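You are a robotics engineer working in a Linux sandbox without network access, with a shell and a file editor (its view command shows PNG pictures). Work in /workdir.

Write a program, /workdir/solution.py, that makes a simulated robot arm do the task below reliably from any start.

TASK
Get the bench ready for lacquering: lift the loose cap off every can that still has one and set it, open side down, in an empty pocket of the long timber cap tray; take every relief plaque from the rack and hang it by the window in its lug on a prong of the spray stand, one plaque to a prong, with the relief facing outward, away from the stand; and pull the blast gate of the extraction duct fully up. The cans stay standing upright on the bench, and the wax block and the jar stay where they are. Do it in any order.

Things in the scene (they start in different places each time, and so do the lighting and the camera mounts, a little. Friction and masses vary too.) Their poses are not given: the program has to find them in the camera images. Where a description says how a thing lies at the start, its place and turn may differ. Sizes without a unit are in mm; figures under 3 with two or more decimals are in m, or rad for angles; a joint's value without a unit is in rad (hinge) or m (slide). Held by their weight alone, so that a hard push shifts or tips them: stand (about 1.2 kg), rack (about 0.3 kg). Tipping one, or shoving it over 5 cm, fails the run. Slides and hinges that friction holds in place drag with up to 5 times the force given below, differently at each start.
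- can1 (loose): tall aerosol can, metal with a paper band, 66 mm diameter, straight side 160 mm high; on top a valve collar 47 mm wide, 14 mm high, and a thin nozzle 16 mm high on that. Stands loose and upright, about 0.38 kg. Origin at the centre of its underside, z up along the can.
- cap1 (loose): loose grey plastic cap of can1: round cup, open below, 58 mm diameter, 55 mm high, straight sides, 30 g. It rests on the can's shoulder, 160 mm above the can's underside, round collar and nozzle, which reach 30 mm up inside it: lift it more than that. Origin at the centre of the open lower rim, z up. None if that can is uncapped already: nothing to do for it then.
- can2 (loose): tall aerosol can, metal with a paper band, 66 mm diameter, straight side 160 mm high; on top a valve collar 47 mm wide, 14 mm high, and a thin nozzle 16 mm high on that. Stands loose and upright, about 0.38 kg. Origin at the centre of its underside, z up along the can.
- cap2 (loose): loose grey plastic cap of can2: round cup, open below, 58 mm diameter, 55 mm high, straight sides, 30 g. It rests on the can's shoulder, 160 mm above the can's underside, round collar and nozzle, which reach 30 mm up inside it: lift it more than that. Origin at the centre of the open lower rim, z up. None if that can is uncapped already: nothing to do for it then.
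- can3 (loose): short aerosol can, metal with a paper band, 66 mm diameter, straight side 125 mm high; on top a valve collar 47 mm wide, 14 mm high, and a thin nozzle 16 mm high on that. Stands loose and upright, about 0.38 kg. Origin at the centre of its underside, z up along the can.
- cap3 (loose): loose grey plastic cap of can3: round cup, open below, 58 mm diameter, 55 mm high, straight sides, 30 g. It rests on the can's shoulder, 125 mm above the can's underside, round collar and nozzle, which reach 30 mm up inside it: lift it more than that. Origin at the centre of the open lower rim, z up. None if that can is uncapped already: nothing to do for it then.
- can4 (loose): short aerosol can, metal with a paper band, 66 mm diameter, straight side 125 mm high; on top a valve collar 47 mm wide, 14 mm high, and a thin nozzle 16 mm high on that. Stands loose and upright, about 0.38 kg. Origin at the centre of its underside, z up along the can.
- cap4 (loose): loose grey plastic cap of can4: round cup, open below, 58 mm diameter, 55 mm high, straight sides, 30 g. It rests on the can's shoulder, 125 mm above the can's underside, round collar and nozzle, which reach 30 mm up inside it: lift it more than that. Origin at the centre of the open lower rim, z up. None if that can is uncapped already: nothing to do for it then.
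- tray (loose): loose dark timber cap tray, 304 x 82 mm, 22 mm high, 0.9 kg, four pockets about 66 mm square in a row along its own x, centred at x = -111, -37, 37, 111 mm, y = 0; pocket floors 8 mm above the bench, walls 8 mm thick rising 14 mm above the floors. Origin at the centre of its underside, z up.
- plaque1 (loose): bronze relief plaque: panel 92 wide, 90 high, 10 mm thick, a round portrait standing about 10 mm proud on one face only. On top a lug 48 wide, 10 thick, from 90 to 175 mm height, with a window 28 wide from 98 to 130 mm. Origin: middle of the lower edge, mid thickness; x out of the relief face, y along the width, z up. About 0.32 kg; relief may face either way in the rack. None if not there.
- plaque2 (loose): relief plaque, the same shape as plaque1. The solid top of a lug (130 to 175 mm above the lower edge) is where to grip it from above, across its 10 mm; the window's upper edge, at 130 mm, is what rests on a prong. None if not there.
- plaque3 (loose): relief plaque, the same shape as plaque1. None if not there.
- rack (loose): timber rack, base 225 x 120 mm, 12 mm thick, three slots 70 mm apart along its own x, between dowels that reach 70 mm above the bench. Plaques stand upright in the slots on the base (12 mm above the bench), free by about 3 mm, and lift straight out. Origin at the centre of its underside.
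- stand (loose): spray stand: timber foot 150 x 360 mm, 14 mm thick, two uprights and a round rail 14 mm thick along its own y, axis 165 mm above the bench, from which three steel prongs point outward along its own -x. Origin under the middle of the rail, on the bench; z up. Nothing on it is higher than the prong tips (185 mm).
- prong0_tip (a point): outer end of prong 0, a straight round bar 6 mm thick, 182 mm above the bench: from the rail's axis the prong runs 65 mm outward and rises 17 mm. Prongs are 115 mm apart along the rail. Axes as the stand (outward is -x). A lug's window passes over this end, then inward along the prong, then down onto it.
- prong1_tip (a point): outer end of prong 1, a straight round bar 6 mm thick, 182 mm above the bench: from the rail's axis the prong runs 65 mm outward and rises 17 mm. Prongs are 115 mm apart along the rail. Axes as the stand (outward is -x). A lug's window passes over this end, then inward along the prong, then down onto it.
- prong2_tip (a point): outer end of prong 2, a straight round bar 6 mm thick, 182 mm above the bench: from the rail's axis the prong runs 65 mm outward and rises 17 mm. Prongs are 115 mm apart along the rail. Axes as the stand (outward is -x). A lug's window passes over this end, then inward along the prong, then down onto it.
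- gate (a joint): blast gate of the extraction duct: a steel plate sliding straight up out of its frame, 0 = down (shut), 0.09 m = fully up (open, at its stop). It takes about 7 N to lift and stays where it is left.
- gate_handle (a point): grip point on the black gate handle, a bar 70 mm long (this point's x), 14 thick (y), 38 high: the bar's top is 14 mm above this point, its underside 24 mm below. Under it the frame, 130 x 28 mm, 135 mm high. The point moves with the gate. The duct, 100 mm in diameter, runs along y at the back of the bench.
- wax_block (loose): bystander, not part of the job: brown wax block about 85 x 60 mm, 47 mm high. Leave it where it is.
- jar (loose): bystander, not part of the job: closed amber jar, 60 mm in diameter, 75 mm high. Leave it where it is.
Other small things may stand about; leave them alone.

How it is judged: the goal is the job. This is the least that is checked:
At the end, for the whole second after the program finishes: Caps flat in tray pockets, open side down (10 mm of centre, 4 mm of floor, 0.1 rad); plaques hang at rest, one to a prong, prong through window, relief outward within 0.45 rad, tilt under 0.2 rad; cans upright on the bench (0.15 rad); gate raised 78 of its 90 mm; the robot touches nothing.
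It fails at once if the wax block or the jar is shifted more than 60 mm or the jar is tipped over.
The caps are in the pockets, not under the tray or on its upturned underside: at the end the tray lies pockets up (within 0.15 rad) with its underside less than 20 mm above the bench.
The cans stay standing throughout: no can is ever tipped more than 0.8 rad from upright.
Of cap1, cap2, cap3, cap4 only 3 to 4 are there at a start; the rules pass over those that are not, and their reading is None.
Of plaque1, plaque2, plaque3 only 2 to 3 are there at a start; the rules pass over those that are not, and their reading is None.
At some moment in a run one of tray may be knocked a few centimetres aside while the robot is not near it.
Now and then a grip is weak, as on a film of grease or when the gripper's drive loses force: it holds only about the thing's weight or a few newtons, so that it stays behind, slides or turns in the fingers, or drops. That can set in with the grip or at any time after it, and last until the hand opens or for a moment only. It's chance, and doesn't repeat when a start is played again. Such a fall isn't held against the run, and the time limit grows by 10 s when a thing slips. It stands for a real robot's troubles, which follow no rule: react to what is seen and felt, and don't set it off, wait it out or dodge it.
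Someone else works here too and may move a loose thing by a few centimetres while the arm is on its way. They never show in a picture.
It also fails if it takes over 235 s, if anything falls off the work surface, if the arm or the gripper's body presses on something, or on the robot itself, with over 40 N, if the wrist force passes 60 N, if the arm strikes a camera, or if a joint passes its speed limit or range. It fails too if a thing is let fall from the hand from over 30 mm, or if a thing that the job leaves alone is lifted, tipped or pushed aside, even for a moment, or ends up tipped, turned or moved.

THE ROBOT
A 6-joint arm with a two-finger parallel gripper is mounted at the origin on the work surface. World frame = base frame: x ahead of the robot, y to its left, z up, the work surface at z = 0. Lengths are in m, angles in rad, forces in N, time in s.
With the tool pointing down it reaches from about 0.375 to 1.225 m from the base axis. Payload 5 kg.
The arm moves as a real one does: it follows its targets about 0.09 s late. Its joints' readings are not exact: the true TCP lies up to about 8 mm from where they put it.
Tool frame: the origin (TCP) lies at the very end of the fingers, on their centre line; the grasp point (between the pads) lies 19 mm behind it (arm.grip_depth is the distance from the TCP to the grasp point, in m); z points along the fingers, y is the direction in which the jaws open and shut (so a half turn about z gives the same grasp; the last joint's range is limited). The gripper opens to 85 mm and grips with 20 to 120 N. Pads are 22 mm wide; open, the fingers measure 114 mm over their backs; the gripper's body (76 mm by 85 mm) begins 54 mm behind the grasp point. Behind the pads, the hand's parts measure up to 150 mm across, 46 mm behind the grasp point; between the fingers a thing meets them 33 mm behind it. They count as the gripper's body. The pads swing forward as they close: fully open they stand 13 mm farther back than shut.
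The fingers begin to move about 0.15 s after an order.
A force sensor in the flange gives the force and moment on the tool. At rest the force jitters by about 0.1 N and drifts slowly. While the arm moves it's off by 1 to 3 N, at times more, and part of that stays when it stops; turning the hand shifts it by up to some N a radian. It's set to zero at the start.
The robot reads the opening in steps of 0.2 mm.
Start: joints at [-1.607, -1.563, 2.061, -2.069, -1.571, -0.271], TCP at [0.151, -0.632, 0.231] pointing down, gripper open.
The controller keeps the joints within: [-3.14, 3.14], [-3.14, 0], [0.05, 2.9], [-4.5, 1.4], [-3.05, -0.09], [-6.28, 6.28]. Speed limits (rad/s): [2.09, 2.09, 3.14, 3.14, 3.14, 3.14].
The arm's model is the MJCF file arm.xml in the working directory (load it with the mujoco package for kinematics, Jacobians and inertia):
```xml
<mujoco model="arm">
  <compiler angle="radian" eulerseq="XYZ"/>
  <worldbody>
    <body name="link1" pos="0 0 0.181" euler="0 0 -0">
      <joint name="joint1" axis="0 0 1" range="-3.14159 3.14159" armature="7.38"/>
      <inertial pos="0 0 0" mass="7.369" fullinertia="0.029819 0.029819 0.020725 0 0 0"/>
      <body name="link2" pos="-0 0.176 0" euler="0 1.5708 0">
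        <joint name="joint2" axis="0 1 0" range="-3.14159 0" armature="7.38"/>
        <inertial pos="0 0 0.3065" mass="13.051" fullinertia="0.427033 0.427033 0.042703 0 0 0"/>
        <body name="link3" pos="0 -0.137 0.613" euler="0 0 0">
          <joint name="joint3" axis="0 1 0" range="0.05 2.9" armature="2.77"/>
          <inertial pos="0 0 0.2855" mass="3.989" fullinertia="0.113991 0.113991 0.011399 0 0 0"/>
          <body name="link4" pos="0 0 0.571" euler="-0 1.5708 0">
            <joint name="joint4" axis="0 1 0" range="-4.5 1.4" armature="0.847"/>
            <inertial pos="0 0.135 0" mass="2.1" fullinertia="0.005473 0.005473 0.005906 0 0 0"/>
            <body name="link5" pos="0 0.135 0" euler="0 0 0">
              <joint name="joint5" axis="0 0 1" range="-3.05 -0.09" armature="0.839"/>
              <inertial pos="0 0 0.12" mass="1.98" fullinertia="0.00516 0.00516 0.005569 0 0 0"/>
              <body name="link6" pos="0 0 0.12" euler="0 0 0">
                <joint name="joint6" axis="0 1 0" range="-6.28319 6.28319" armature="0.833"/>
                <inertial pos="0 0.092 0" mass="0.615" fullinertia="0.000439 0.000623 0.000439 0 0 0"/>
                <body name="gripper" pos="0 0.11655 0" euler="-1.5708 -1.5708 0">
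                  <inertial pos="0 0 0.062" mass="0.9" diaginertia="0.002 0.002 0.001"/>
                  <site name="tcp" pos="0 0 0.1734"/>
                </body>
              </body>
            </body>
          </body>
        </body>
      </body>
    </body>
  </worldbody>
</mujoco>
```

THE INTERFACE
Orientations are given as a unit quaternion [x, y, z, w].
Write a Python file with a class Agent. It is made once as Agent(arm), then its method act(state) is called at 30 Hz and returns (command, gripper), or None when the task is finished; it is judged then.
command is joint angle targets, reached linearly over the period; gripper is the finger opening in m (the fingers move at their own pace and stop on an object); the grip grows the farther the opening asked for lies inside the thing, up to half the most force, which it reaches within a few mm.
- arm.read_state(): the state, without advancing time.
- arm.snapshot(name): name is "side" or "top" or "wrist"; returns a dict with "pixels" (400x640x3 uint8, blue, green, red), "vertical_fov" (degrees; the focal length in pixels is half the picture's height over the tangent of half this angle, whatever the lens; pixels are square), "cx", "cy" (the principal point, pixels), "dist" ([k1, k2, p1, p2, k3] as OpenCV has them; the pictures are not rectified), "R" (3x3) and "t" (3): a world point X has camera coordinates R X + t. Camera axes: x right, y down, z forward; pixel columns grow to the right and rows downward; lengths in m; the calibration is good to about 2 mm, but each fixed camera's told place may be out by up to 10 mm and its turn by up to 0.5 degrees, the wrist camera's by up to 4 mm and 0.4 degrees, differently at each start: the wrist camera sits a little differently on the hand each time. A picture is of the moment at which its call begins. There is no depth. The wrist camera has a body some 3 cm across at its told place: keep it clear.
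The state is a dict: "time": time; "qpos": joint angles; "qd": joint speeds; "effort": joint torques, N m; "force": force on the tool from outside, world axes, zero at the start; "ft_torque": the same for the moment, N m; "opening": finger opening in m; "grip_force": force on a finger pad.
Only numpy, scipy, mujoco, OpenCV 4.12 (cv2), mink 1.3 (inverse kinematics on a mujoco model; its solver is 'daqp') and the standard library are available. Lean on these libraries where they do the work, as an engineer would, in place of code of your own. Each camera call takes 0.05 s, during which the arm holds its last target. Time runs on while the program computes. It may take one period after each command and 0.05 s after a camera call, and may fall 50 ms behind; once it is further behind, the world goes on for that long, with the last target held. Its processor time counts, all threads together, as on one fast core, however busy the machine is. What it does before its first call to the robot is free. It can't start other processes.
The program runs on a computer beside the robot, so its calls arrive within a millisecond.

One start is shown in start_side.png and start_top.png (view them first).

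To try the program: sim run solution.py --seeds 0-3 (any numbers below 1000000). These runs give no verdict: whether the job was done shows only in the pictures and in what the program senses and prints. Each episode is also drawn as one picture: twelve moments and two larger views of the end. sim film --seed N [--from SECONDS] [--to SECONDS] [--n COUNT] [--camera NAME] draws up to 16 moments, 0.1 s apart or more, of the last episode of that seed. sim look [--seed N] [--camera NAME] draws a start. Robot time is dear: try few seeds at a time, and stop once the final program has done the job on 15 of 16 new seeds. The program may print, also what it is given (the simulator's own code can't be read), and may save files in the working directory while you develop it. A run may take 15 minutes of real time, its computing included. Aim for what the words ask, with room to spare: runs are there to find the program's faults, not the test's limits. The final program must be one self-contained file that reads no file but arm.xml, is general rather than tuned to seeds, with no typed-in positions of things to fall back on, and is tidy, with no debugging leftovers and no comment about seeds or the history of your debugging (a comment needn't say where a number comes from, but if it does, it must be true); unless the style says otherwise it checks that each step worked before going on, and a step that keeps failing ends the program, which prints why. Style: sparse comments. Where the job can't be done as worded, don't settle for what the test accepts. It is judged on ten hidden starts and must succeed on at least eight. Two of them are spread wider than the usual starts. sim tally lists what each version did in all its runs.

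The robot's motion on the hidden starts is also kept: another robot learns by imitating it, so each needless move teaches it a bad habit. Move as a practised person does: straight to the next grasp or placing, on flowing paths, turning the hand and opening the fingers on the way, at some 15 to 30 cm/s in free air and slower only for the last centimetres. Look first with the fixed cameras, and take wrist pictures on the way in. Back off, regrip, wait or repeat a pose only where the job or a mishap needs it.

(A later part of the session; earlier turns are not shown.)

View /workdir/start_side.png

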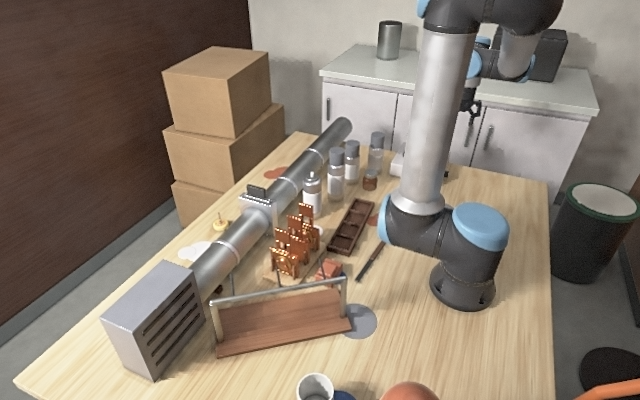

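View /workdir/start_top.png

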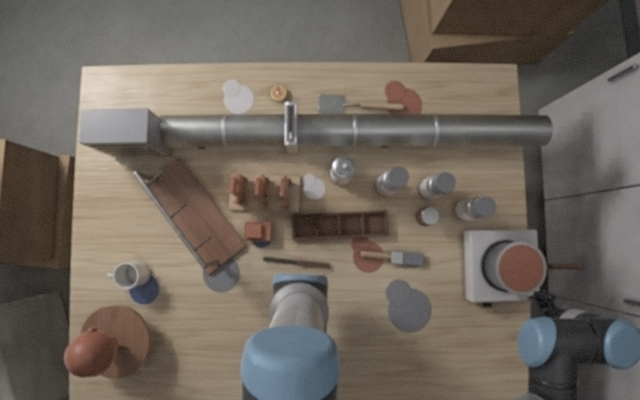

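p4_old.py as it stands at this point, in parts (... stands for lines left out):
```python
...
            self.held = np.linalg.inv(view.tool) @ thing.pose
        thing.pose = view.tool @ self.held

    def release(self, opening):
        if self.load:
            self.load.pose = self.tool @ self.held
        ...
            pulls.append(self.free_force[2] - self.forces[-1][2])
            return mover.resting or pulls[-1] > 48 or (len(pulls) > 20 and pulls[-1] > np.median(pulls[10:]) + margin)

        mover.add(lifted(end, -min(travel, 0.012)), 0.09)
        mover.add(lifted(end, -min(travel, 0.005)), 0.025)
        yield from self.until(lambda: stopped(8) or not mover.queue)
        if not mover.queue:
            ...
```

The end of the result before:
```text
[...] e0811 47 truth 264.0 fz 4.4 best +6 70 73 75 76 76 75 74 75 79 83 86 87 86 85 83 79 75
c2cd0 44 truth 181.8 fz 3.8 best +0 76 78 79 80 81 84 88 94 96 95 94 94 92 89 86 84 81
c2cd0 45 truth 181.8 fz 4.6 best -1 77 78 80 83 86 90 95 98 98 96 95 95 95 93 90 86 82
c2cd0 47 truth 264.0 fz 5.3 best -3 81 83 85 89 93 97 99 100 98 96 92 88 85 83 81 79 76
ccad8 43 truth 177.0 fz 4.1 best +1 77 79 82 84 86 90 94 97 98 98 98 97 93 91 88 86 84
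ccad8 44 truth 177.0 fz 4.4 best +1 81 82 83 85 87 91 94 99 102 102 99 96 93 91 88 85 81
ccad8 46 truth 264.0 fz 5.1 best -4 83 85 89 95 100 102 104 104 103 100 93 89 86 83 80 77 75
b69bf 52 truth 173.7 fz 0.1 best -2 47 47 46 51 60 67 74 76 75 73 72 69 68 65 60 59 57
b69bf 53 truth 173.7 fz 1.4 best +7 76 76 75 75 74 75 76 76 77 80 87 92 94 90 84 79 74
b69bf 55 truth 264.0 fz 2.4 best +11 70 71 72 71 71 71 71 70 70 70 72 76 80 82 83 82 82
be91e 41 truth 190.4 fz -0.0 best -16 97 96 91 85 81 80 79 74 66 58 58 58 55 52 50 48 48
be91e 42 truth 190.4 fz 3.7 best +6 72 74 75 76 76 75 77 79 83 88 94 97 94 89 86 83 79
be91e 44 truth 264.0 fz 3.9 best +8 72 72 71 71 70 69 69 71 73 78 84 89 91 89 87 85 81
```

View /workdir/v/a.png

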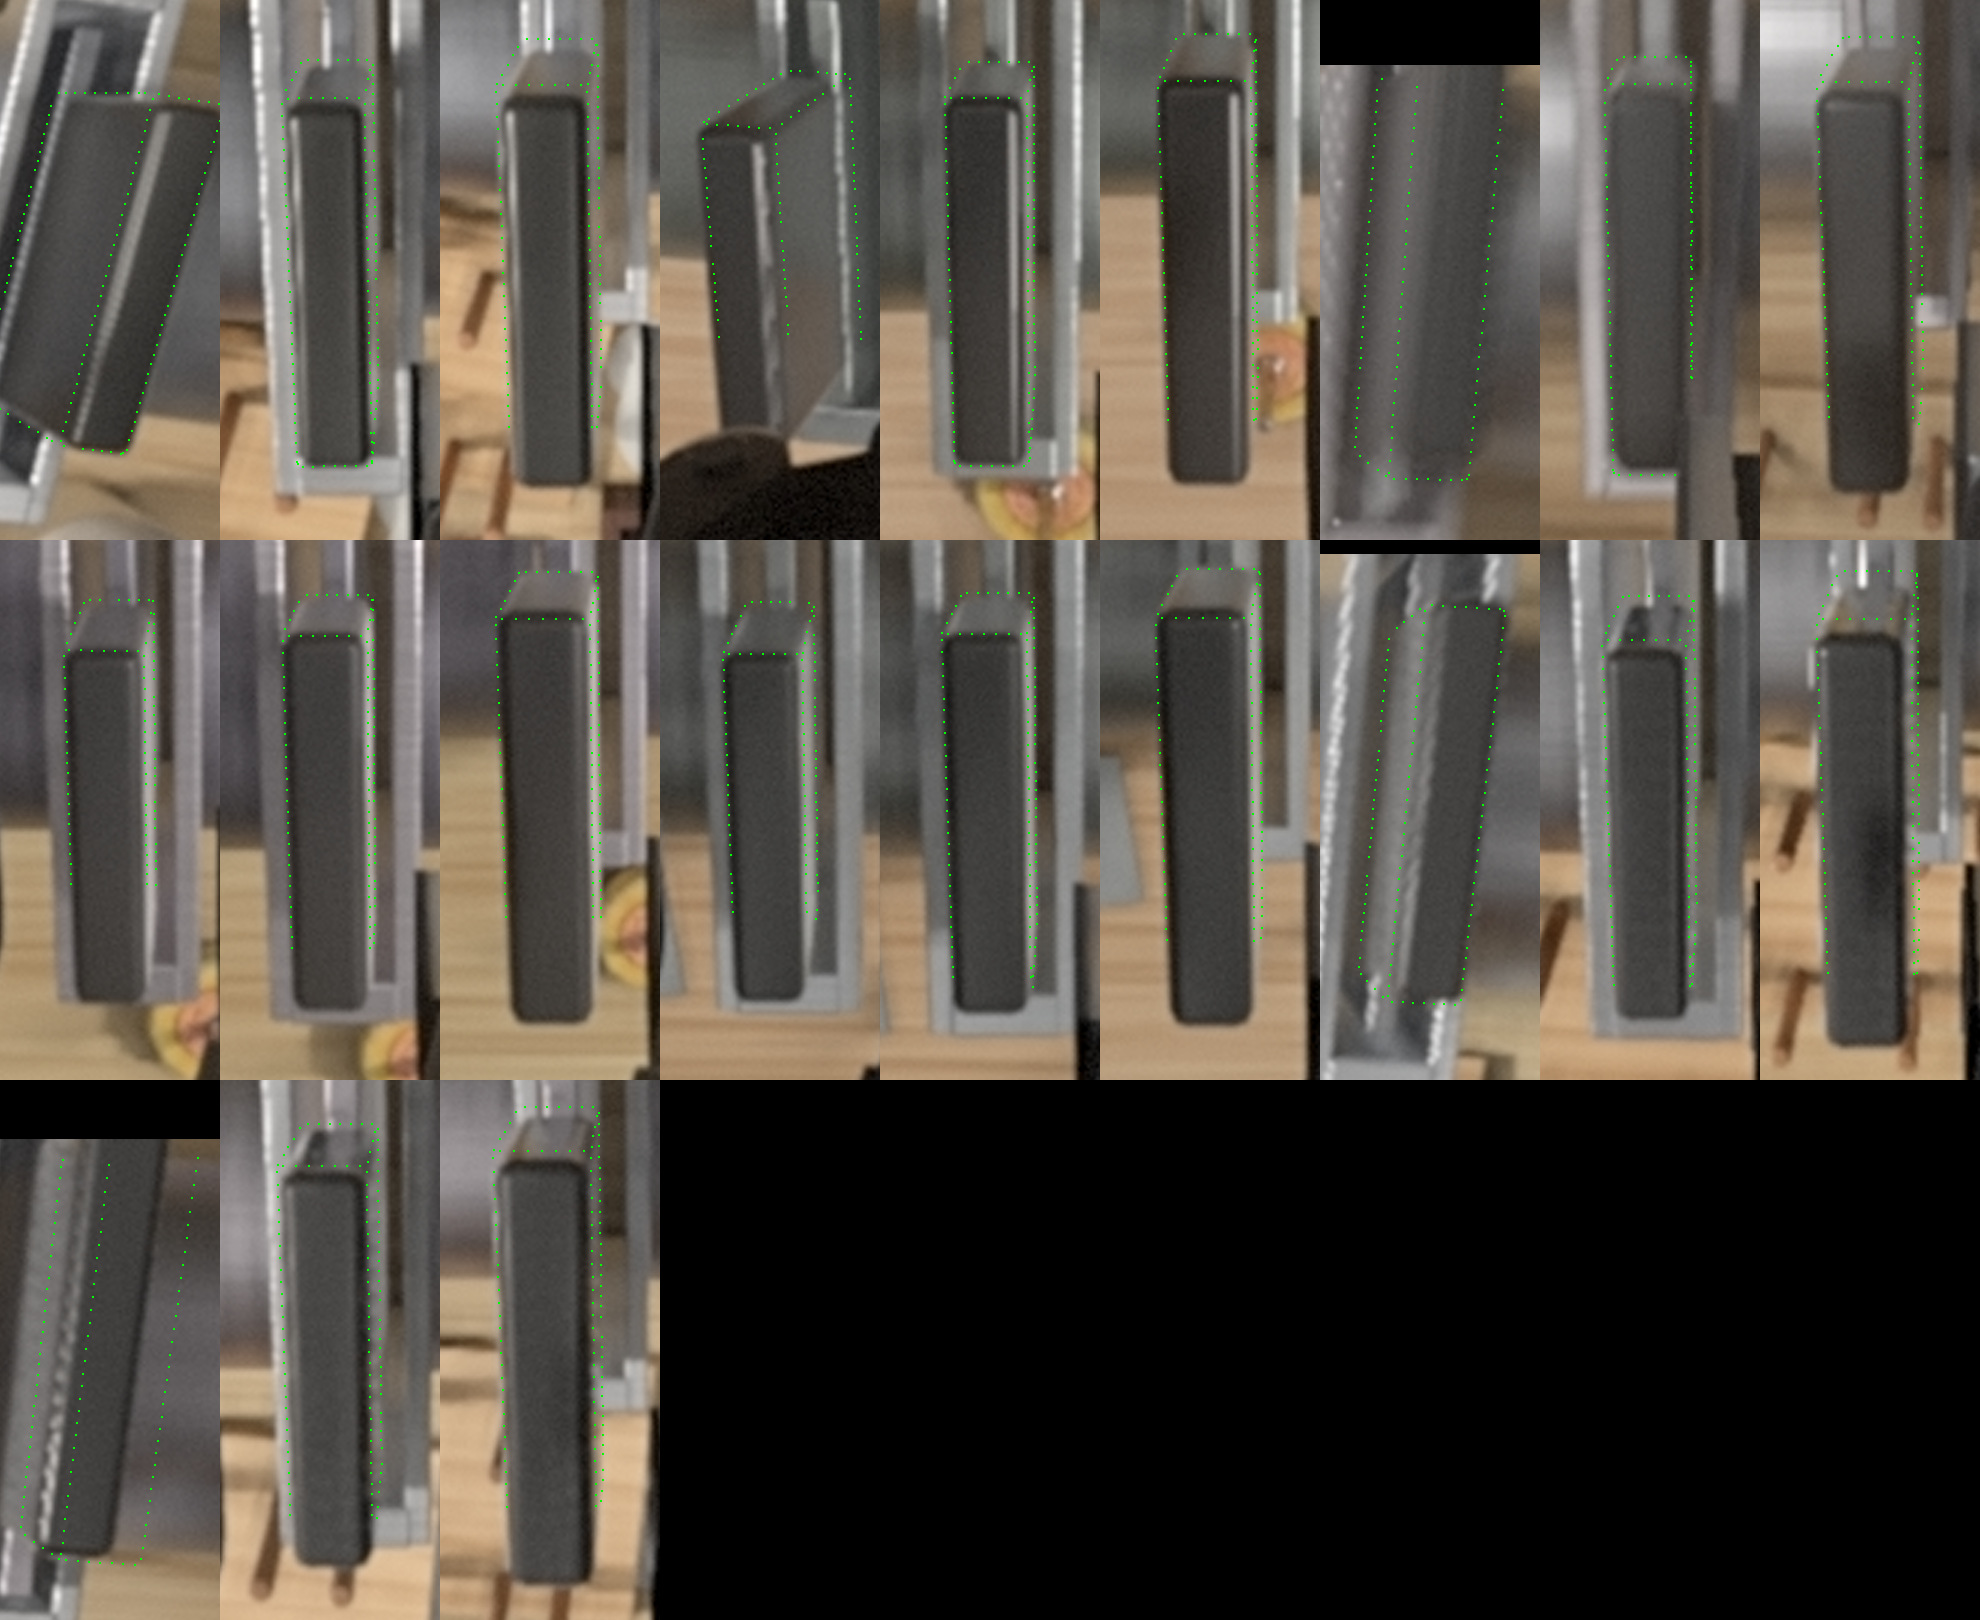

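```bash
cd /workdir && sed -i 's/PALM = Shape(boxes=\[(-38, 38,/PALM = Shape(boxes=[(-29, 29,/; s/HANDLE = Shape(boxes=\[(-35, 35, -7, 7, -38, 0)\]/HANDLE = Shape(boxes=[(-34.3, 34.3, -6.6, 6.6, -38, 0)]/' p1.py && sh mk.sh && cat > t22.py <<'E'
from dev import *
from solution import *
sc=Scene();ims=[]
for k in ('e1659','eb11b','e0811','c2cd0','ccad8','b69bf','be91e'):
    o=load(k);T=[x for x in o['tick'] if 'open_gate' in x['where'] and x['st']['grip_force']>20]
    z=[fk(x['st']['qpos'])[2,3] for x in T];trav=max(z)-z[0];t0=T[0]['st']['time']
    F={f['shot']:f for f in o['fit'] if f['nm']=='HANDLE' and f['tool'] is not None and not f['held']}
    for j,f in F.items():
        v=View(o['shot'][j]['shot'],f['bench']);v.extrinsic=f['ext']
        for th,p in zip(sc.things,f['poses']): th.pose=p
        truth=.264-(trav if o['shot'][j]['st']['time']<t0 else 0)
        qf=sc.refine([sc.frame],v,(.01,.01,.003,0,0,.02))
        sc.handle.pose=sc.frame.pose@frame(truth*UP);H=sc.handle.pose
        s=sc.search([sc.handle],[v],grid(span(.001,.001),span(.001,.001),np.arange(.17,.27,.002)-truth,[0]),1.);a=sc.handle.position[2]-H[2,3]
        q=sc.refine([sc.handle],v,(.001,.001,.004,0,0,0),(2,2))
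        print(k,j,'qf %.2f truth %.1f'%(qf,truth*1000),'search %+.0f s%.2f'%(a*1000,s),((sc.handle.pose-H)[:3,3]*1000).round(1),'q%.2f'%q)
E
python t22.py
```

```text
e1659 74 qf 0.83 truth 173.3 search +1 s1.08 [-0.9 -0.8  0.6] q0.84
e1659 75 qf 0.79 truth 173.3 search +1 s1.03 [-0.8 -0.2  0.4] q0.69
e1659 77 qf 0.75 truth 264.0 search +0 s1.08 [-1.1 -0.3  0.6] q0.69
eb11b 61 qf 0.72 truth 183.5 search +2 s0.96 [ 0.8 -0.3  2.5] q0.73
eb11b 62 qf 0.76 truth 183.5 search +2 s1.05 [-0.3 -0.   1.6] q0.69
eb11b 64 qf 0.78 truth 264.0 search -2 s1.07 [ 0.9 -0.7 -2. ] q0.64
e0811 44 qf 0.55 truth 182.6 search +11 s0.65 [ 0.  -1.  11.4] q0.28
e0811 45 qf 0.76 truth 182.6 search +1 s0.89 [0.3 0.8 0.9] q0.58
e0811 47 qf 0.81 truth 264.0 search +2 s1.01 [-0.9  0.2  2. ] q0.57
c2cd0 44 qf 0.79 truth 181.8 search +0 s1.01 [ 0.7 -0.  -0.1] q0.67
c2cd0 45 qf 0.72 truth 181.8 search +2 s1.03 [-1.1 -0.   1.9] q0.61
c2cd0 47 qf 0.74 truth 264.0 search +0 s1.08 [-1.   0.1  0.3] q0.67
ccad8 43 qf 0.78 truth 177.0 search +1 s1.04 [-0.1 -0.2  0.7] q0.69
ccad8 44 qf 0.77 truth 177.0 search +1 s1.07 [-1.  -0.1  1.8] q0.63
ccad8 46 qf 0.74 truth 264.0 search +0 s1.13 [-1.   0.1  0.3] q0.74
b69bf 52 qf 0.83 truth 173.7 search +4 s0.81 [0.9 0.1 3.4] q0.61
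b69bf 53 qf 0.85 truth 173.7 search +0 s1.05 [-1.  -0.1  0.2] q0.68
b69bf 55 qf 0.76 truth 264.0 search +2 s0.99 [-1.2  0.5  2.2] q0.66
be91e 41 qf 0.61 truth 190.4 search -16 s0.94 [ -0.9   0.9 -15.2] q0.51
be91e 42 qf 0.75 truth 190.4 search +2 s1.02 [-0.  -0.4  2.2] q0.70
be91e 44 qf 0.81 truth 264.0 search +2 s1.07 [-0.8  0.   1.7] q0.66
```

```bash
cd /workdir && cat > t23.py <<'E'
from dev import *
from solution import *
sc=Scene();ims=[]
for k in ('e1659','eb11b','e0811','c2cd0','ccad8','e6b27','b69bf','be91e','df730'):
    o=load(k);seen=set()
    for j,sh in enumerate(o['shot']):
        F=[f for f in o['fit'] if f['shot']==j and f['nm']=='PLAQUE' and f['held'] and f['tool'] is not None]
        if not F or F[0]['i'] in seen: continue
        f=F[0];seen.add(f['i']);v=View(sh['shot'],f['bench']);v.extrinsic=f['ext']
        for th,p in zip(sc.things,f['poses']): th.pose=p
        p=sc.things[f['i']];s=np.sign(apply(np.linalg.inv(p.pose),v.eye)[0])
        r,y,l=v.tones;w=(r+y)/sum(v.bench);out=[]
        for x in (-.013,.008,.010,.012,.016,.022):
            P=apply(p.pose,grid([x*s],span(.008,.004),.046+span(.008,.004)));out.append(np.median(v.sample(w,v.project(P)[None])))
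        print(len(ims),k,j,np.round(out,2))
        u=v.project(apply(p.pose,(0,0,.046)));x,y=u.astype(int);im=cv2.resize(v.pixels,None,fx=3,fy=3)
        for q in v.project(apply(p.pose,grid([.01*s],span(.008,.008),.046+span(.008,.008)))): cv2.circle(im,tuple(int(a*3+1) for a in q),1,(0,255,0))
        im=im[y*3-180:y*3+180,x*3-100:x*3+100].copy();cv2.putText(im,str(len(ims)),(3,20),0,.7,(255,255,255),2);ims.append(im)
sheet(ims,8)
E
python t23.py
```

View /workdir/v/a.png

```text
0 e1659 35 [2.5  3.23 3.92 3.8  2.42 1.89]
1 e1659 43 [2.58 1.78 1.93 1.9  1.93 1.89]
2 e1659 51 [2.42 2.26 2.44 2.62 1.49 1.46]
3 eb11b 39 [2.5  1.19 1.2  1.18 1.18 1.14]
4 eb11b 47 [2.1  2.2  2.48 2.43 1.3  1.22]
5 eb11b 56 [2.33 1.47 1.57 1.54 1.52 1.41]
6 e0811 30 [2.34 2.08 2.27 2.14 2.12 2.07]
7 e0811 38 [2.47 2.44 2.53 2.53 1.16 1.13]
8 c2cd0 32 [2.1  2.96 3.31 3.35 2.37 2.01]
9 c2cd0 39 [2.34 1.83 1.85 1.82 1.79 1.7 ]
10 ccad8 30 [2.1  2.16 2.13 2.1  1.33 1.37]
11 ccad8 38 [2.2  1.52 1.61 1.57 1.54 1.51]
12 e6b27 28 [2.35 2.04 2.22 2.31 1.61 1.4 ]
13 b69bf 32 [2.2  1.66 1.8  1.74 1.82 1.95]
14 b69bf 39 [2.22 1.8  2.15 2.02 1.35 1.32]
15 b69bf 47 [1.5  2.41 2.36 2.08 1.45 1.48]
16 be91e 30 [2.22 3.16 3.38 3.46 2.03 1.82]
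17 be91e 36 [2.39 2.08 2.2  2.21 1.22 1.24]
18 df730 28 [1.78 2.78 3.21 3.29 1.84 1.63]
19 df730 36 [2.15 1.53 1.58 1.5  1.54 1.46]
20 df730 45 [2.08 2.12 2.3  2.36 1.35 1.31]
```

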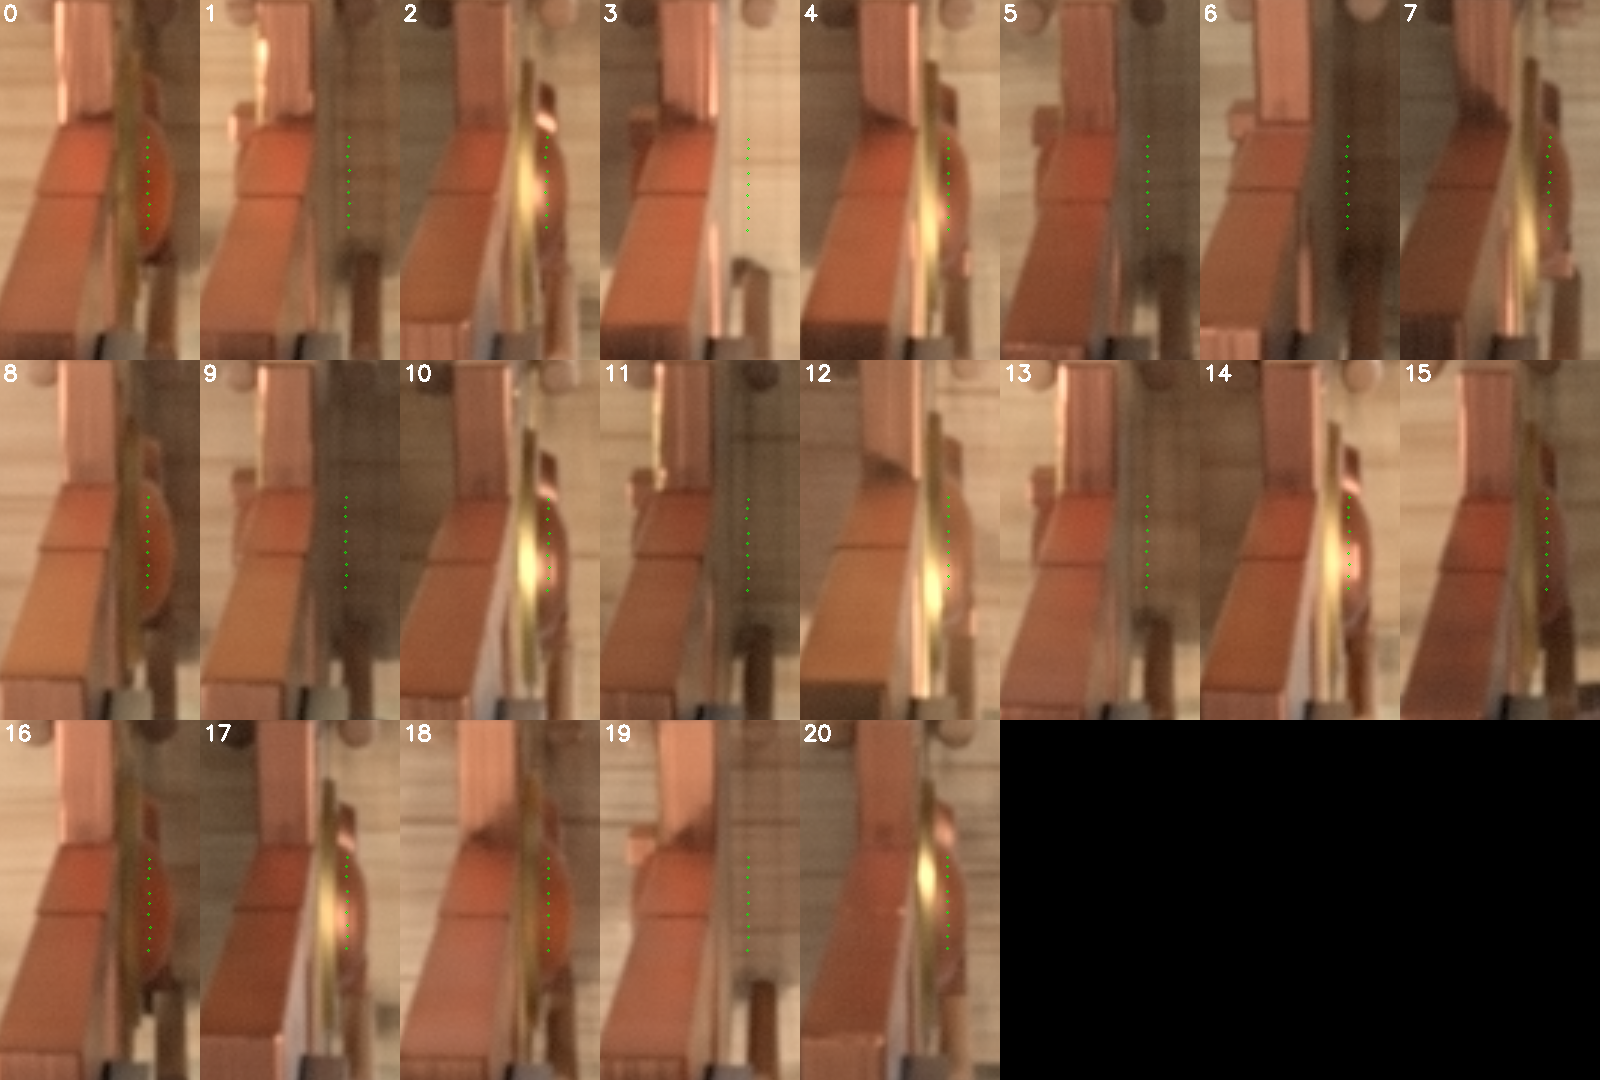

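```bash
cd /workdir && python - <<'E'
def rep(a,b):
    global s
    assert s.count(a)==1,(s.count(a),a)
    s=s.replace(a,b)
def cut(a,b,new):
    global s
    i=s.index(a);j=s.index(b,i);s=s[:i]+new+s[j:]
s=open('p1.py').read()
rep("""                      'bare': np.vstack""","""                      'warm': grid(np.ravel([x + span(10, 10) for x in (-111, -37, 37, 111)]), (-10, 10), [8]),
                      'bare': np.vstack""")
rep("""                'plain': lambda""","""                'warm': lambda: (warmth - 0.55) * 10,
                'plain': lambda""")
rep("""        self.pose = None

    @property
    def position""","""        self.pose = None
        self.loose = False  # moves with its group, but with too much play to lend it an outline

    @property
    def position""")
rep("""        for thing in group:
            p, t = thing.shape.outline""","""        for thing in [group[0]] + [thing for thing in group[1:] if not thing.loose]:
            p, t = thing.shape.outline""")
rep("""FLAT = (0.01, 0.01, 0.003, 0, 0, 0.05)
LEANING = (0.01, 0.01, 0.003, 0.01, 0.01, 0.05)""","""FLAT = (0.01, 0.01, 0.001, 0, 0, 0.05)
LEANING = (0.01, 0.01, 0.001, 0.005, 0.02, 0.05)""")
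rep("""    def search(self, group""","""    def ground(self, group, height):
        self.move(group, frame((height - group[0].position[2]) * UP) @ group[0].pose)

    def search(self, group""")
open('p1.py','w').write(s)

s=open('p4.py').read()
cut("        self.load = self.held","    def sense(",'''        self.load = self.held = None  # the thing in the hand, and its pose in the tool frame
        self.grasp = self.slipped = None
        self.wary = False  # in free air, where any push is a collision
        self.free_force = None  # while set, the hand gives way sideways
        self.rise = 0.0  # height to reach before moving sideways
        self.level = 0.0  # where the arm's readings put the bench
        self.pockets, self.prongs = {}, {}
        self.checked, self.strays, self.reversed = set(), set(), set()
        self.views = deque(maxlen=2)
        self.job = self.run()

    def act(self, state):
        self.sense(state)
        self.forces.append(np.array(state['force']))
        try:
            mishap = self.reflex()
            if mishap:
                self.job.throw(mishap)
            else:
                next(self.job)
        except StopIteration:
            return None
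        except Failure as failure:
            print(f'Stopped: {failure}')
            return None
        if self.load and self.grasp.force < FIRM_GRIP:
            self.grip_lightly()
        if self.free_force is not None:
            self.mover.give(1e-5 * np.clip(self.forces[-1] - self.free_force, -30, 30)[:2])
        return self.mover.step(), self.grip

''')
cut("                self.free_force = None\n                if isinstance","        print('Done')",'''                self.free_force, self.wary = None, False
                if mishaps[thing] > 5:
                    raise Failure(f'could not {what}: {mishap}')
                yield
''')
rep("""        if self.load:
            if self.load.shape is CAP:""","""        if self.slipped:
            return 'recover from a slip', self.recover, self.slipped
        if self.load:
            if self.load.shape is CAP:""")
rep("""        for plaque in self.prongs:
            if self.relief[plaque] < 0:
                return 'turn a plaque round', self.unhang, plaque
""","""        for plaque in self.reversed:
            return 'turn a plaque round', self.unhang, plaque
""")
cut("    def grip_lightly(","    @staticmethod\n    def until",'''    def grip_lightly(self):
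        force, opening = self.state['grip_force'], self.state['opening']
        if force < 0.25 * self.grasp.force:
            self.grip = self.grasp.width - 0.005
        else:
            self.grip = max(self.grip, opening - 0.0013) + 2e-6 * (force - self.grasp.force)

    def weak(self):
        return self.state['grip_force'] < 0.4 * self.grasp.force

    def empty(self):
        return self.state['opening'] < self.grasp.width - 0.0025 or self.state['grip_force'] < 0.02

    def over_seat(self):
        return np.linalg.norm((self.mover.target - self.grasp.pose)[:2]) < 0.012

    def reflex(self):
        """Halt at once on a slip or a bump. A weak grip still carries a cap, but nothing heavier."""
        mover = self.mover
        if self.load and (self.empty() or (self.load.shape is not CAP and self.weak() and self.over_seat())):
            self.aim_hand()
            self.slipped, self.load = self.load, None
            mover.halt(lifted(mover.target, max(0, self.tool[2, 3] - mover.target[2])))
            return Mishap('it slipped from the fingers' if self.empty() else 'the grip went weak')
        push = self.forces[-1] - np.median(self.forces, 0)
        if self.wary and max(push[2], np.linalg.norm(push[:2])) > 14:
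            self.stop()
            self.rise = self.tool[2, 3] + 0.04
            return Mishap('the hand met something')

    def recover(self, thing):
        """Put the thing back and grip it afresh, or else leave it to be looked for."""
        mover, grasp = self.mover, self.grasp
        self.slipped, at_seat = None, self.over_seat()
        if not at_seat:
            self.strays.add(thing)
        elif thing.shape is not HANDLE:
            thing.pose = grasp.seat
            if not self.empty():
                low = lifted(grasp.pose, min(0.02, mover.lead[2] - grasp.pose[2]))
                mover.add(low, LIFT_SPEED)
                yield from self.until(lambda: self.empty() or self.tool[2, 3] < grasp.pose[2] + 0.024)
                if not self.empty():
                    yield from self.release(grasp.width + 0.012)
                    yield from self.take(thing, grasp.pose, grasp.width, grasp.lift)
                    return
                self.stop()
        self.rise = mover.lead[2] + (0 if at_seat else 0.04)
        yield from self.release(grasp.width + 0.022)

''')
rep("def take(self, thing, pose, width, meanwhile=()):","def take(self, thing, pose, width, lift, meanwhile=()):")
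cut("        self.load, self.load_width, self.seat =","    def release(",'''        self.load, self.rise = thing, pose[2] + lift
        self.grasp = Grasp(pose, width, lift, LIGHT_GRIP if thing.shape is CAP else FIRM_GRIP)
        self.held = np.linalg.inv(self.tool) @ thing.pose
        if thing.shape is not HANDLE:
            self.held[1, 3] = 0
            view = self.look()
            if self.scene.refine([thing], view, self.play(0.004, 0.003 if thing.shape is CAP else 0.001, 0.01)) > ENOUGH:
                self.held = np.linalg.inv(view.tool) @ thing.pose
            thing.pose = self.grasp.seat = view.tool @ self.held
            return view

''')
rep("def release(self, opening, meanwhile=()):","def release(self, opening):")
rep("        yield from meanwhile\n        yield from self.until(lambda: self.state['opening'] > enough","        yield from self.until(lambda: self.state['opening'] > enough")
rep("""        poses = head_in()
        yield from on_leaving(head_in)
        yield from self.until(lambda: self.tool[2, 3] > self.rise - 0.003 or not mover.queue)
        self.rise = 0.0
""","""        poses = head_in()
        yield from on_leaving(head_in)
        yield from self.until(lambda: self.tool[2, 3] > self.rise - 0.003 or not mover.queue)
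        self.rise, self.wary = 0.0, True
""")
rep("""                    mover.add(fresh[1], NEAR_SPEED)
                    return fresh""","""                    mover.add(fresh[1], NEAR_SPEED)
                    self.wary = False
                    return fresh""")
cut("    def look_from_side(","    def locate(","")
cut("            turns = span(0.02, 0.02) if slack[5]","            yield\n            options.append((scene.refine(group, view, slack, (3, 2, 2))","""            nearby = grid(span(0.004, 0.001), span(0.004, 0.001), span(slack[2], 0.003), span(0.4 * slack[5], 0.02))
            scene.search(group, [view], nearby, 1.0)
""")
cut("    def play(","    def check_load(",'''    def play(self, across, down, turn):
        """The freedoms that the load has between the fingers."""
        if self.load.shape is PLAQUE:
            return 0.002, across, down, turn, 0.015, 0
        return across, 0.001, down, 0, turn, 0

''')
rep("self.play(0.001, 0.01), (3, 2, 2))","self.play(0.001, 0.001, 0.01), (3, 2, 2))")
rep("""        across = [span(0.006, 0.002), [0]][::-1 if load.shape is PLAQUE else 1]
        offsets, options = grid(*across, np.arange(-0.034, 0.016, 0.002), [0]), []
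""","""        offsets, options = grid([0], [0], np.arange(-0.034, 0.016, 0.001), [0]), []
""")
rep("self.play(0.004, 0.08), (4, 2, 2))","self.play(0.002, 0.003, 0.05), (4, 2, 2))")
rep("max(0.5, unmoved + 0.12)","max(0.55, unmoved + 0.15)")
rep("""            if self.load.shape is PLAQUE:
                yield from self.read_rack(view)
""","""            if self.load.shape is CAP and self.in_sight(view, self.rim(), 0.4):
                if (yield from self.locate_tray(view, 0.6)):
                    head_in()
""")
rep("""                    if self.relief.get(thing, 0) < 0:
                        raise Mishap('the last plaque faces the stand')
                    self.checked.add(thing)
""","""                    self.checked.add(thing)
                    if thing in self.reversed:
                        raise Mishap('the last plaque faces the stand')
""")
rep("""            scene.search(group(), [view], grid(span(0.048, 0.004), span(0.048, 0.004), [0], [0]), 2.5)
""","""            offsets = grid(span(0.076, 0.004), span(0.076, 0.004), [0], [0])
            others = [c.position[:2] - can.position[:2] for c in scene.cans if c is not can]
            scene.search(group(), [view], offsets[cdist(offsets[:, :2], others).min(1) > 0.055], 2.5)
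""")
rep("""            apart = all(np.linalg.norm((can.position - c.position)[:2]) > 0.05 for c in scene.cans if c is not can)
""","")
rep(" and apart), can.pose","), can.pose")
rep("self.take(cap, pose, 0.058, self.glance())","self.take(cap, pose, 0.058, 0.042, self.glance())")
rep("        self.rise = pose[2] + 0.042\n","")
rep("def locate_tray(self, view):","def locate_tray(self, view, enough):")
rep("""        tray.pose = start = frame((*tray.position[:2], self.level), heading(tray.pose))
        options = []
""","""        scene.ground(group, self.level)
        start, options = tray.pose, []
""")
rep("""scene.refine(group, view, (0.01, 0.01, 0.0015, 0, 0, 0.05), (3, 2, 2))
                options.append((score + quality, (quality, tray.pose)))
                if quality > 0.72:
                    break
            yield
""","""scene.refine(group, view, FLAT, (3, 2, 2))
                options.append((score + quality, (quality, tray.pose)))
                if quality > 0.72:
                    break
            scene.move(group, start)
            yield
""")
rep("""            pose = tray.pose
            yield
            for shift""","""            pose = tray.pose
            scene.move(group, start)
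            yield
            for shift""")
rep("""        if best_of(options)[0] < 0.58:
            scene.move(group, start)
""","""        if best_of(options)[0] < 0.6:
""")
rep("""            yield
            for pose in [tray.pose @ frame((shift, 0, 0)) for shift in (0, -0.074, 0.074)]:
""","""            poses = [tray.pose @ frame((shift, 0, 0)) for shift in (0, -0.074, 0.074)]
            scene.move(group, start)
            yield
            for pose in poses:
""")
rep("""pose if quality > 0.5 else start)
        return quality > 0.5
""","""pose if quality > enough else start)
        return quality > enough

    def rim(self):
        return apply(self.scene.tray.pose, border(152, 41, 22) / 1000)
""")
rep("self.choose_pocket(cap, self.seat[:3, 3])","self.choose_pocket(cap, self.grasp.pose[:3])")
rep("return from_above(pose, 0.017)","return from_above(pose, CAP_HEIGHT if self.pockets else 0.03)")
rep("self.locate_tray(view))\n\n","self.locate_tray(view, 0.52))\n\n")
cut("        def rim():","        pose = (yield from self.approach('tray'","")
rep("goal, rim, look","goal, self.rim, look")
rep("        self.mover.add(lifted(pose, 0.0015), 0.05)","        self.mover.add(lifted(pose, 0.024), 0.12)\n        self.mover.add(lifted(pose, 0.0015), 0.05)")
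rep("""        cap.pose = frame(self.pocket_floor(pocket))
""","""        cap.pose, cap.loose = frame(self.pocket_floor(pocket)), True
""")
cut("    def in_pocket(","    # -- plaques",'''    def in_pocket(self, cap):
        centre = cap.pose
        offsets = grid(span(0.008, 0.002), span(0.008, 0.002), [0], [0])
        found = yield from self.locate([cap], self.look(), ROUND, offsets, 0.5)
        error, cap.pose = np.abs(cap.pose - centre).max(), centre
        return found and error < 0.008

''')
cut("    def read_relief(","    def place_plaque(",'''    def relief_side(self, view, plaque):
        """Seen edge-on, the portrait stands out from its face in a stronger colour than what lies beyond."""
        side = np.sign(apply(np.linalg.inv(plaque.pose), view.eye)[0])
        red, yellow, _ = view.tones
        near, beyond = (view.sample(red + yellow, view.project(apply(plaque.pose, patch))[None])
                        for patch in (grid(side * x, span(0.008, 0.004), 0.046 + span(0.008, 0.004))
                                      for x in np.array([(0.010, 0.012), (0.020, 0.023)])))
        return side if np.percentile(near, 60) > 1.25 * np.median(beyond) else -side

    def shows_gilt(self, view, plaque):
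        """Seen face-on, the portrait has a gilt ring, yellower than the lug."""
        side = np.sign(apply(np.linalg.inv(plaque.pose), view.eye)[0])
        ring = np.vstack([circle(r, 24) for r in (0.021, 0.025, 0.029)])[:, [2, 0, 1]] + (0.007 * side, 0, 0.046)
        lug = grid([0.005 * side], span(0.016, 0.004), np.arange(0.134, 0.168, 0.004))
        ring, lug = (p[self.scene.visible(view, p)] for p in (apply(plaque.pose, ring), apply(plaque.pose, lug)))
        if len(ring) < 20 or len(lug) < 10:
            return False
        red, yellow, _ = view.tones
        ring, lug = (view.sample(yellow - red, view.project(points)[None]) for points in (ring, lug))
        return np.percentile(ring, 65) - np.median(lug) > 0.09

    def locate_plaque(self, view, group, height):
        """Find the first of the group; if it is not where expected, it may lean or all may have moved."""
        scene, plaque = self.scene, group[0]
        scene.ground(group, height)
        start = plaque.pose
        options = [(scene.refine([plaque], view, LEANING), (plaque.pose, np.eye(4)))]
        plaque.pose = start
        yield
        if options[0][0] < SURE:
            scene.search(group, [view], grid(span(0.05, 0.005), span(0.05, 0.005), [0], span(0.16, 0.08)), 2.5)
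            rough, shift = plaque.pose, plaque.pose @ np.linalg.inv(start)
            scene.move(group, start)
            for lean in (0, -0.09, 0.09, -0.045, 0.045):
                yield
                plaque.pose = frame(rough[:3, 3], heading(rough)) @ twist((-0.1 * lean, 0, 0, 0, lean, 0))
                scene.search([plaque], [view], grid(span(0.012, 0.002), span(0.012, 0.002), [0], span(0.05, 0.05)))
                options.append((scene.refine([plaque], view, LEANING, (3, 2, 2)), (plaque.pose, shift)))
                plaque.pose = start
                if options[-1][0] > SURE + 0.05:
                    break
        quality, (pose, shift) = max(options, key=lambda option: option[0])
        if quality > 0.5:
            scene.move(group, shift @ start)
            plaque.pose = pose
        return quality > 0.5

    def grasp_lug(self, plaque, group, height, lift):
        """A plaque that leans in its slot is grasped where it would stand upright, with the fingers wider."""
        reach = PLAQUE_HEIGHT - LUG_DEPTH

        def goal():
            grasp = plaque.position + reach * np.r_[np.clip(plaque.pose[:2, 2], -0.02, 0.02), 1]
            return from_above(np.r_[grasp, self.nearest_turn(heading(plaque.pose) + np.pi / 2, np.pi), 0], LUG_DEPTH)

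        def look():
            found = yield from self.locate_plaque(self.look(), group, height)
            self.grip = LUG_OPENING + 2 * PLAQUE_HEIGHT * max(0, abs(plaque.pose[2, 0]) - 0.03)
            return found

        poses = yield from self.approach('plaque', goal, lambda: self.lug_top(plaque), look, self.leaving(LUG_OPENING))
        plaque.pose = frame(poses[-1][:3] - reach * UP, heading(plaque.pose))
        return (yield from self.take(plaque, poses[-1], 0.010, lift))

    def turn_load_round(self):
        """Relabel the load's faces, so that its relief is on +x."""
        self.held = self.held @ frame(yaw=np.pi)
        self.grasp.seat = self.grasp.seat @ frame(yaw=np.pi)

    def pick_plaque(self, plaque):
        group = [plaque] + [p for p in self.racked() if p is not plaque]
        view = yield from self.grasp_lug(plaque, group, self.level + RACK_FLOOR, 0.068)
        if self.relief_side(view, plaque) < 0:
            self.turn_load_round()

    def unhang(self, plaque):
        yield from self.grasp_lug(plaque, [plaque], plaque.position[2], 0)
        self.turn_load_round()
        del self.prongs[plaque]
        self.reversed.remove(plaque)
        self.checked.remove(plaque)
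        clear = lifted(self.mover.lead, 0.012)
        self.mover.add(clear, 0.04)
        self.mover.add(clear + np.r_[self.scene.rail.pose[:3, :3] @ (-0.14, 0, 0.036), 0, 0], NEAR_SPEED)
        yield from self.until(lambda: not self.mover.queue)

''')
rep("""            offsets = grid(span(0.048, 0.004), span(0.048, 0.004), [0], span(0.08, 0.04))
            found = yield from self.locate([scene.rail, *self.prongs], view, FLAT, offsets, 0.7, 0.55)
""","""            group = [scene.rail, *self.prongs]
            scene.ground(group, self.level)
            offsets = grid(span(0.048, 0.004), span(0.048, 0.004), [0], span(0.08, 0.04))
            found = yield from self.locate(group, view, FLAT, offsets, 0.75, 0.6)
""")
cut("        if (yield from self.feel(7, 0.5","    # -- gate",'''        touched = yield from self.feel(7, 0.5 * UP - scene.rail.pose[:3, 0], lambda: len(mover.queue) <= 1)
        if touched and self.distance(on_prong(0.016, 0)) > 0.025:
            mover.add(on_prong(0.112, 0.016), NEAR_SPEED)
            yield from self.until(lambda: not mover.queue)
            raise Mishap('the lug met the prong')
        if not touched:
            yield from self.feel(3.5)
        yield from self.release(0.028)
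        self.prongs[plaque], plaque.loose = prong, True
        self.rise = mover.lead[2] + LUG_DEPTH + 0.012

    def on_stand(self, plaque):
        """Check from the side, where its back should show."""
        scene, pose = self.scene, plaque.pose
        self.aim_hand()
        view = View(self.arm.snapshot('side'), self.side.bench)
        view.edge_map(1.5)
        yield
        scene.register([plaque, scene.rail, scene.foot], view)
        yield
        scene.search([plaque], [view], grid(span(0.006, 0.003), span(0.008, 0.002), [0], [0]), 1.0)
        found = scene.refine([plaque], view, LEANING, (2, 2)) > 0.4
        if found and self.shows_gilt(view, plaque):
            self.reversed.add(plaque)
        plaque.pose = pose
        return found

''')
cut("        scene.handle.pose = scene.frame.pose @ frame((scene.handle","    def open_gate(",'''        before, scene.handle.pose = scene.handle.pose, scene.frame.pose @ frame(HANDLE_SHUT * UP)
        scene.search([scene.handle], [view], grid(span(0.001, 0.001), span(0.001, 0.001), np.arange(-0.004, 0.097, 0.002), [0]), 1.0)
        found = scene.refine([scene.handle], view, (0.001, 0.001, 0.004, 0, 0, 0), (2, 2)) > 0.48
        if not found:
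            scene.handle.pose = scene.frame.pose @ frame((before[2, 3] - scene.frame.position[2]) * UP)
        return found

''')
rep("self.take(handle, poses[-1], 0.014)","self.take(handle, poses[-1], 0.014, 0)")
rep("min(travel, 0.014)), 0.09)","min(travel, 0.012)), 0.09)")
rep("min(travel, 0.007)), 0.025)","min(travel, 0.005)), 0.025)")
rep("""class Agent:
""","""@dataclass
class Grasp:
    pose: np.ndarray
    width: float
    lift: float  # how far to rise before moving sideways
    force: float
    seat: np.ndarray = None  # where the thing was


class Agent:
""")
open('p4.py','w').write(s)
s=open('p1.py').read()
rep("from functools","from dataclasses import dataclass\nfrom functools")
rep("from scipy.spatial.transform","from scipy.spatial.distance import cdist\nfrom scipy.spatial.transform")
cut("class Slip(","class Failure(","")
open('p1.py','w').write(s)
s=open('wrap.py').read()
cut("    def read_relief","    def __init__(s,arm):\n        _ag","")
rep("        if r is None: _print('relief',s.ev)\n","")
open('wrap.py','w').write(s)
E
sh mk.sh; cat > t24.py <<'E'
from dev import *
from solution import *
import sys
ag=Agent(None);sc=ag.scene;rng=np.random.default_rng(0)
def run(g):
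    try:
        while 1: next(g)
    except StopIteration as e: return e.value
import solution
Q=[];bo=solution.best_of
def b2(o): r=bo(o);Q.append(r[0]);return r
solution.best_of=b2
for k in ('ec85d','e2480','e4edd','eb11b','ea584','ccad8'):
    o=load(k);F={f['shot']:f for f in o['fit'] if f['nm']=='CAP' and f['held'] and f['tool'] is not None};P=None
    for j,f in list(F.items())[:19]:
        v=View(o['shot'][j]['shot'],f['bench']);v.extrinsic=f['ext']
        for th,p in zip(sc.things,f['poses']): th.pose=p
        ag.level=.002;ag.pockets={}
        for c in sc.caps:
            c.loose=c.pose is not None and c.position[2]<.02 and c is not sc.things[f['i']]
            if c.loose:
                x=min(POCKETS,key=lambda x:np.linalg.norm(ag.pocket_floor(x)-c.position));ag.pockets[c]=x;c.pose=frame(ag.pocket_floor(x))
        g=[sc.tray,*ag.pockets]
        if P is not None: sc.move(g,P)
        P0=sc.tray.pose;vis=sc.visible(v,ag.rim()).mean();t=time.process_time()
        ok=run(ag.locate_tray(v,.55));t=time.process_time()-t;q=Q[-1];P=sc.tray.pose;e=[]
        for n in range(4 if ok else 0):
            a=rng.uniform(0,7);sc.move(g,P@frame((.035*np.cos(a),.035*np.sin(a),0),rng.uniform(-.1,.1)));k2=run(ag.locate_tray(v,.55))
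            e.append('%.0f'%(np.linalg.norm(sc.tray.position-P[:3,3])*1000) if k2 else '-')
        print(k,j,'z%.0f vis%.2f'%(f['tool'][2,3]*1000,vis),len(ag.pockets),'q%.2f'%q,((P-P0)[:2,3]*1000).round(0),'%.0fms'%(t*1000),*e)
E
python t24.py
```

```text
ec85d 5 z146 vis0.00 0 q0.00 [0. 0.] 16ms
ec85d 6 z155 vis0.00 0 q0.00 [-0.  0.] 16ms
ec85d 7 z173 vis0.23 0 q0.70 [12. -2.] 2219ms 0 2 1 1
ec85d 8 z95 vis0.29 0 q0.64 [ 2. -1.] 265ms 0 0 1 1
ec85d 13 z183 vis0.12 1 q0.73 [-1.  1.] 93ms - 1 - 2
ec85d 14 z192 vis0.14 1 q0.75 [-0.  0.] 62ms 1 - 0 1
ec85d 15 z95 vis0.39 1 q0.83 [ 2. -2.] 215ms 0 - - 0
ec85d 19 z146 vis0.36 2 q0.76 [-1.  1.] 109ms 0 0 0 0
ec85d 20 z152 vis0.36 2 q0.74 [-0. -0.] 243ms 0 0 0 0
ec85d 21 z155 vis0.36 2 q0.63 [-1.  1.] 133ms 0 0 0 0
ec85d 22 z89 vis0.30 2 q0.73 [ 2. -1.] 62ms 0 0 - -
ec85d 27 z182 vis0.52 3 q0.72 [-12.  28.] 251ms 0 0 0 0
ec85d 28 z187 vis0.55 3 q0.69 [-0.  0.] 106ms 0 0 0 0
ec85d 29 z221 vis0.59 3 q0.63 [-2.  0.] 70ms 1 0 0 0
ec85d 30 z98 vis0.30 3 q0.70 [ 2. -0.] 65ms 0 0 - -
ec85d 31 z87 vis0.29 3 q0.63 [ 1. -0.] 62ms - - 0 0
ec85d 32 z135 vis0.36 3 q0.74 [-0. -0.] 76ms 0 0 0 0
ec85d 33 z91 vis0.29 3 q0.72 [-0. -0.] 73ms - - 2 74
ec85d 34 z184 vis0.39 3 q0.73 [0. 0.] 69ms - 0 0 0
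e2480 5 z183 vis0.00 0 q0.00 [0. 0.] 14ms
e2480 6 z192 vis0.00 0 q0.00 [0. 0.] 14ms
e2480 7 z182 vis0.25 0 q0.54 [0. 0.] 155ms
e2480 8 z94 vis0.23 0 q0.58 [ 10. -14.] 146ms 0 - 0 0
e2480 12 z147 vis0.20 1 q0.74 [-1.  1.] 68ms 1 - 1 -
e2480 13 z153 vis0.20 1 q0.72 [ 0. -0.] 47ms - 0 1 -
e2480 14 z98 vis0.43 1 q0.70 [ 1. -1.] 72ms - - 0 0
e2480 18 z148 vis0.34 2 q0.62 [ 11. -40.] 223ms 0 0 0 0
e2480 19 z153 vis0.36 2 q0.64 [ 0. -0.] 71ms 0 0 0 0
e2480 20 z97 vis0.30 2 q0.76 [-0.  1.] 77ms 0 0 0 0
e2480 21 z88 vis0.30 2 q0.73 [-0.  0.] 67ms - - 0 0
e2480 22 z136 vis0.36 2 q0.71 [ 1. -0.] 84ms 0 0 0 0
e2480 23 z92 vis0.30 2 q0.74 [-1.  0.] 61ms - 0 0 0
e2480 24 z186 vis0.43 2 q0.79 [ 1. -0.] 70ms 0 0 0 0
e2480 25 z94 vis0.34 2 q0.68 [-1.  0.] 97ms 0 - 0 0
e2480 26 z235 vis0.46 2 q0.68 [ 1. -0.] 84ms 0 0 0 0
e2480 27 z111 vis0.45 2 q0.58 [-1. -0.] 267ms 0 0 0 0
e2480 28 z82 vis0.41 2 q0.61 [-0.  0.] 64ms 0 0 0 0
e4edd 6 z146 vis0.23 0 q0.89 [-1.  1.] 447ms 0 0 0 0
e4edd 7 z151 vis0.23 0 q0.88 [-0.  0.] 68ms 0 0 0 1
e4edd 8 z166 vis0.27 0 q0.82 [-0. -1.] 66ms 0 0 0 0
e4edd 9 z96 vis0.29 0 q0.85 [10. 13.] 60ms 0 0 0 0
e4edd 10 z88 vis0.29 0 q0.81 [0. 0.] 65ms 0 0 0 0
e4edd 14 z181 vis0.54 1 q0.90 [-0.  0.] 82ms 0 0 0 0
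e4edd 15 z187 vis0.55 1 q0.89 [-0.  0.] 76ms 0 0 0 0
eb11b 6 z183 vis0.00 0 q0.00 [0. 0.] 16ms
eb11b 7 z189 vis0.00 0 q0.00 [0. 0.] 17ms
eb11b 8 z179 vis0.23 0 q0.67 [-24. -38.] 151ms 0 0 0 0
eb11b 9 z95 vis0.29 0 q0.72 [1. 0.] 57ms 0 0 0 0
eb11b 13 z147 vis0.43 1 q0.73 [-0.  1.] 57ms 0 0 0 0
eb11b 14 z153 vis0.43 1 q0.71 [ 0. -0.] 70ms 0 0 0 0
eb11b 15 z180 vis0.48 1 q0.68 [ 0. -1.] 94ms 0 0 0 0
eb11b 16 z96 vis0.36 1 q0.72 [0. 0.] 70ms 0 0 - -
eb11b 20 z146 vis0.41 2 q0.73 [-1.  1.] 77ms 0 0 0 0
eb11b 21 z152 vis0.43 2 q0.73 [ 0. -0.] 76ms 0 0 0 0
eb11b 24 z146 vis0.43 2 q0.75 [ 0. -0.] 73ms 0 0 0 0
eb11b 25 z152 vis0.43 2 q0.73 [-0.  0.] 75ms 0 0 0 0
eb11b 26 z155 vis0.41 2 q0.72 [ 0. -0.] 86ms 0 0 0 0
eb11b 27 z95 vis0.32 2 q0.72 [1. 0.] 72ms 0 - - 0
eb11b 31 z182 vis0.54 3 q0.81 [-1.  1.] 65ms 0 0 0 0
eb11b 32 z187 vis0.54 3 q0.80 [ 0. -0.] 59ms 0 0 0 0
eb11b 33 z221 vis0.57 3 q0.77 [ 0. -0.] 72ms 0 0 0 0
eb11b 34 z99 vis0.32 3 q0.67 [ 1. -0.] 86ms 0 0 - 0
ea584 6 z182 vis0.00 0 q0.00 [0. 0.] 19ms
ea584 7 z191 vis0.00 0 q0.00 [0. 0.] 18ms
ea584 8 z98 vis0.36 0 q0.72 [  1. -11.] 71ms 0 0 0 0
ea584 9 z89 vis0.46 0 q0.69 [ 0. -1.] 93ms 0 - 0 0
ea584 13 z146 vis0.30 1 q0.61 [11. 19.] 85ms 52 0 75 0
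ea584 14 z152 vis0.21 1 q0.62 [ 0. -0.] 80ms 22 - 22 -
ea584 15 z146 vis0.20 1 q0.69 [0. 5.] 63ms - - - 0
ea584 16 z93 vis0.41 1 q0.56 [-0.  0.] 273ms 0 - - 0
ea584 17 z86 vis0.38 1 q0.60 [-0.  0.] 78ms 0 0 0 0
ea584 21 z182 vis0.45 2 q0.85 [0. 1.] 63ms 0 0 0 0
ea584 22 z187 vis0.45 2 q0.85 [ 0. -0.] 66ms 0 0 0 0
ea584 23 z147 vis0.48 2 q0.67 [-1. -1.] 79ms 1 1 1 1
ea584 24 z95 vis0.30 2 q0.67 [0. 1.] 89ms 0 0 0 0
ccad8 5 z146 vis0.00 0 q0.00 [-0.  0.] 15ms
ccad8 6 z155 vis0.00 0 q0.00 [-0.  0.] 19ms
ccad8 7 z93 vis0.27 0 q0.89 [1. 2.] 67ms 0 0 0 0
ccad8 10 z182 vis0.71 1 q0.77 [ 1. -0.] 57ms 0 0 0 0
ccad8 11 z191 vis0.80 1 q0.76 [-3.  1.] 57ms 0 0 0 0
ccad8 12 z96 vis0.43 1 q0.88 [-49.  15.] 151ms 0 0 0 0
ccad8 13 z91 vis0.41 1 q0.92 [-0.  0.] 64ms - 0 0 0
ccad8 16 z181 vis0.68 2 q0.82 [1. 0.] 81ms 0 0 0 0
ccad8 17 z187 vis0.73 2 q0.83 [ 0. -0.] 76ms 0 0 0 0
ccad8 18 z95 vis0.32 2 q0.74 [0. 0.] 69ms 0 0 0 0
ccad8 22 z146 vis0.50 3 q0.85 [-0.  0.] 69ms 0 0 0 0
ccad8 23 z151 vis0.50 3 q0.84 [ 0. -0.] 73ms 0 0 0 0
ccad8 24 z179 vis0.57 3 q0.85 [1. 0.] 71ms 0 0 0 0
ccad8 25 z94 vis0.30 3 q0.77 [-0. -0.] 158ms 0 0 0 0
```

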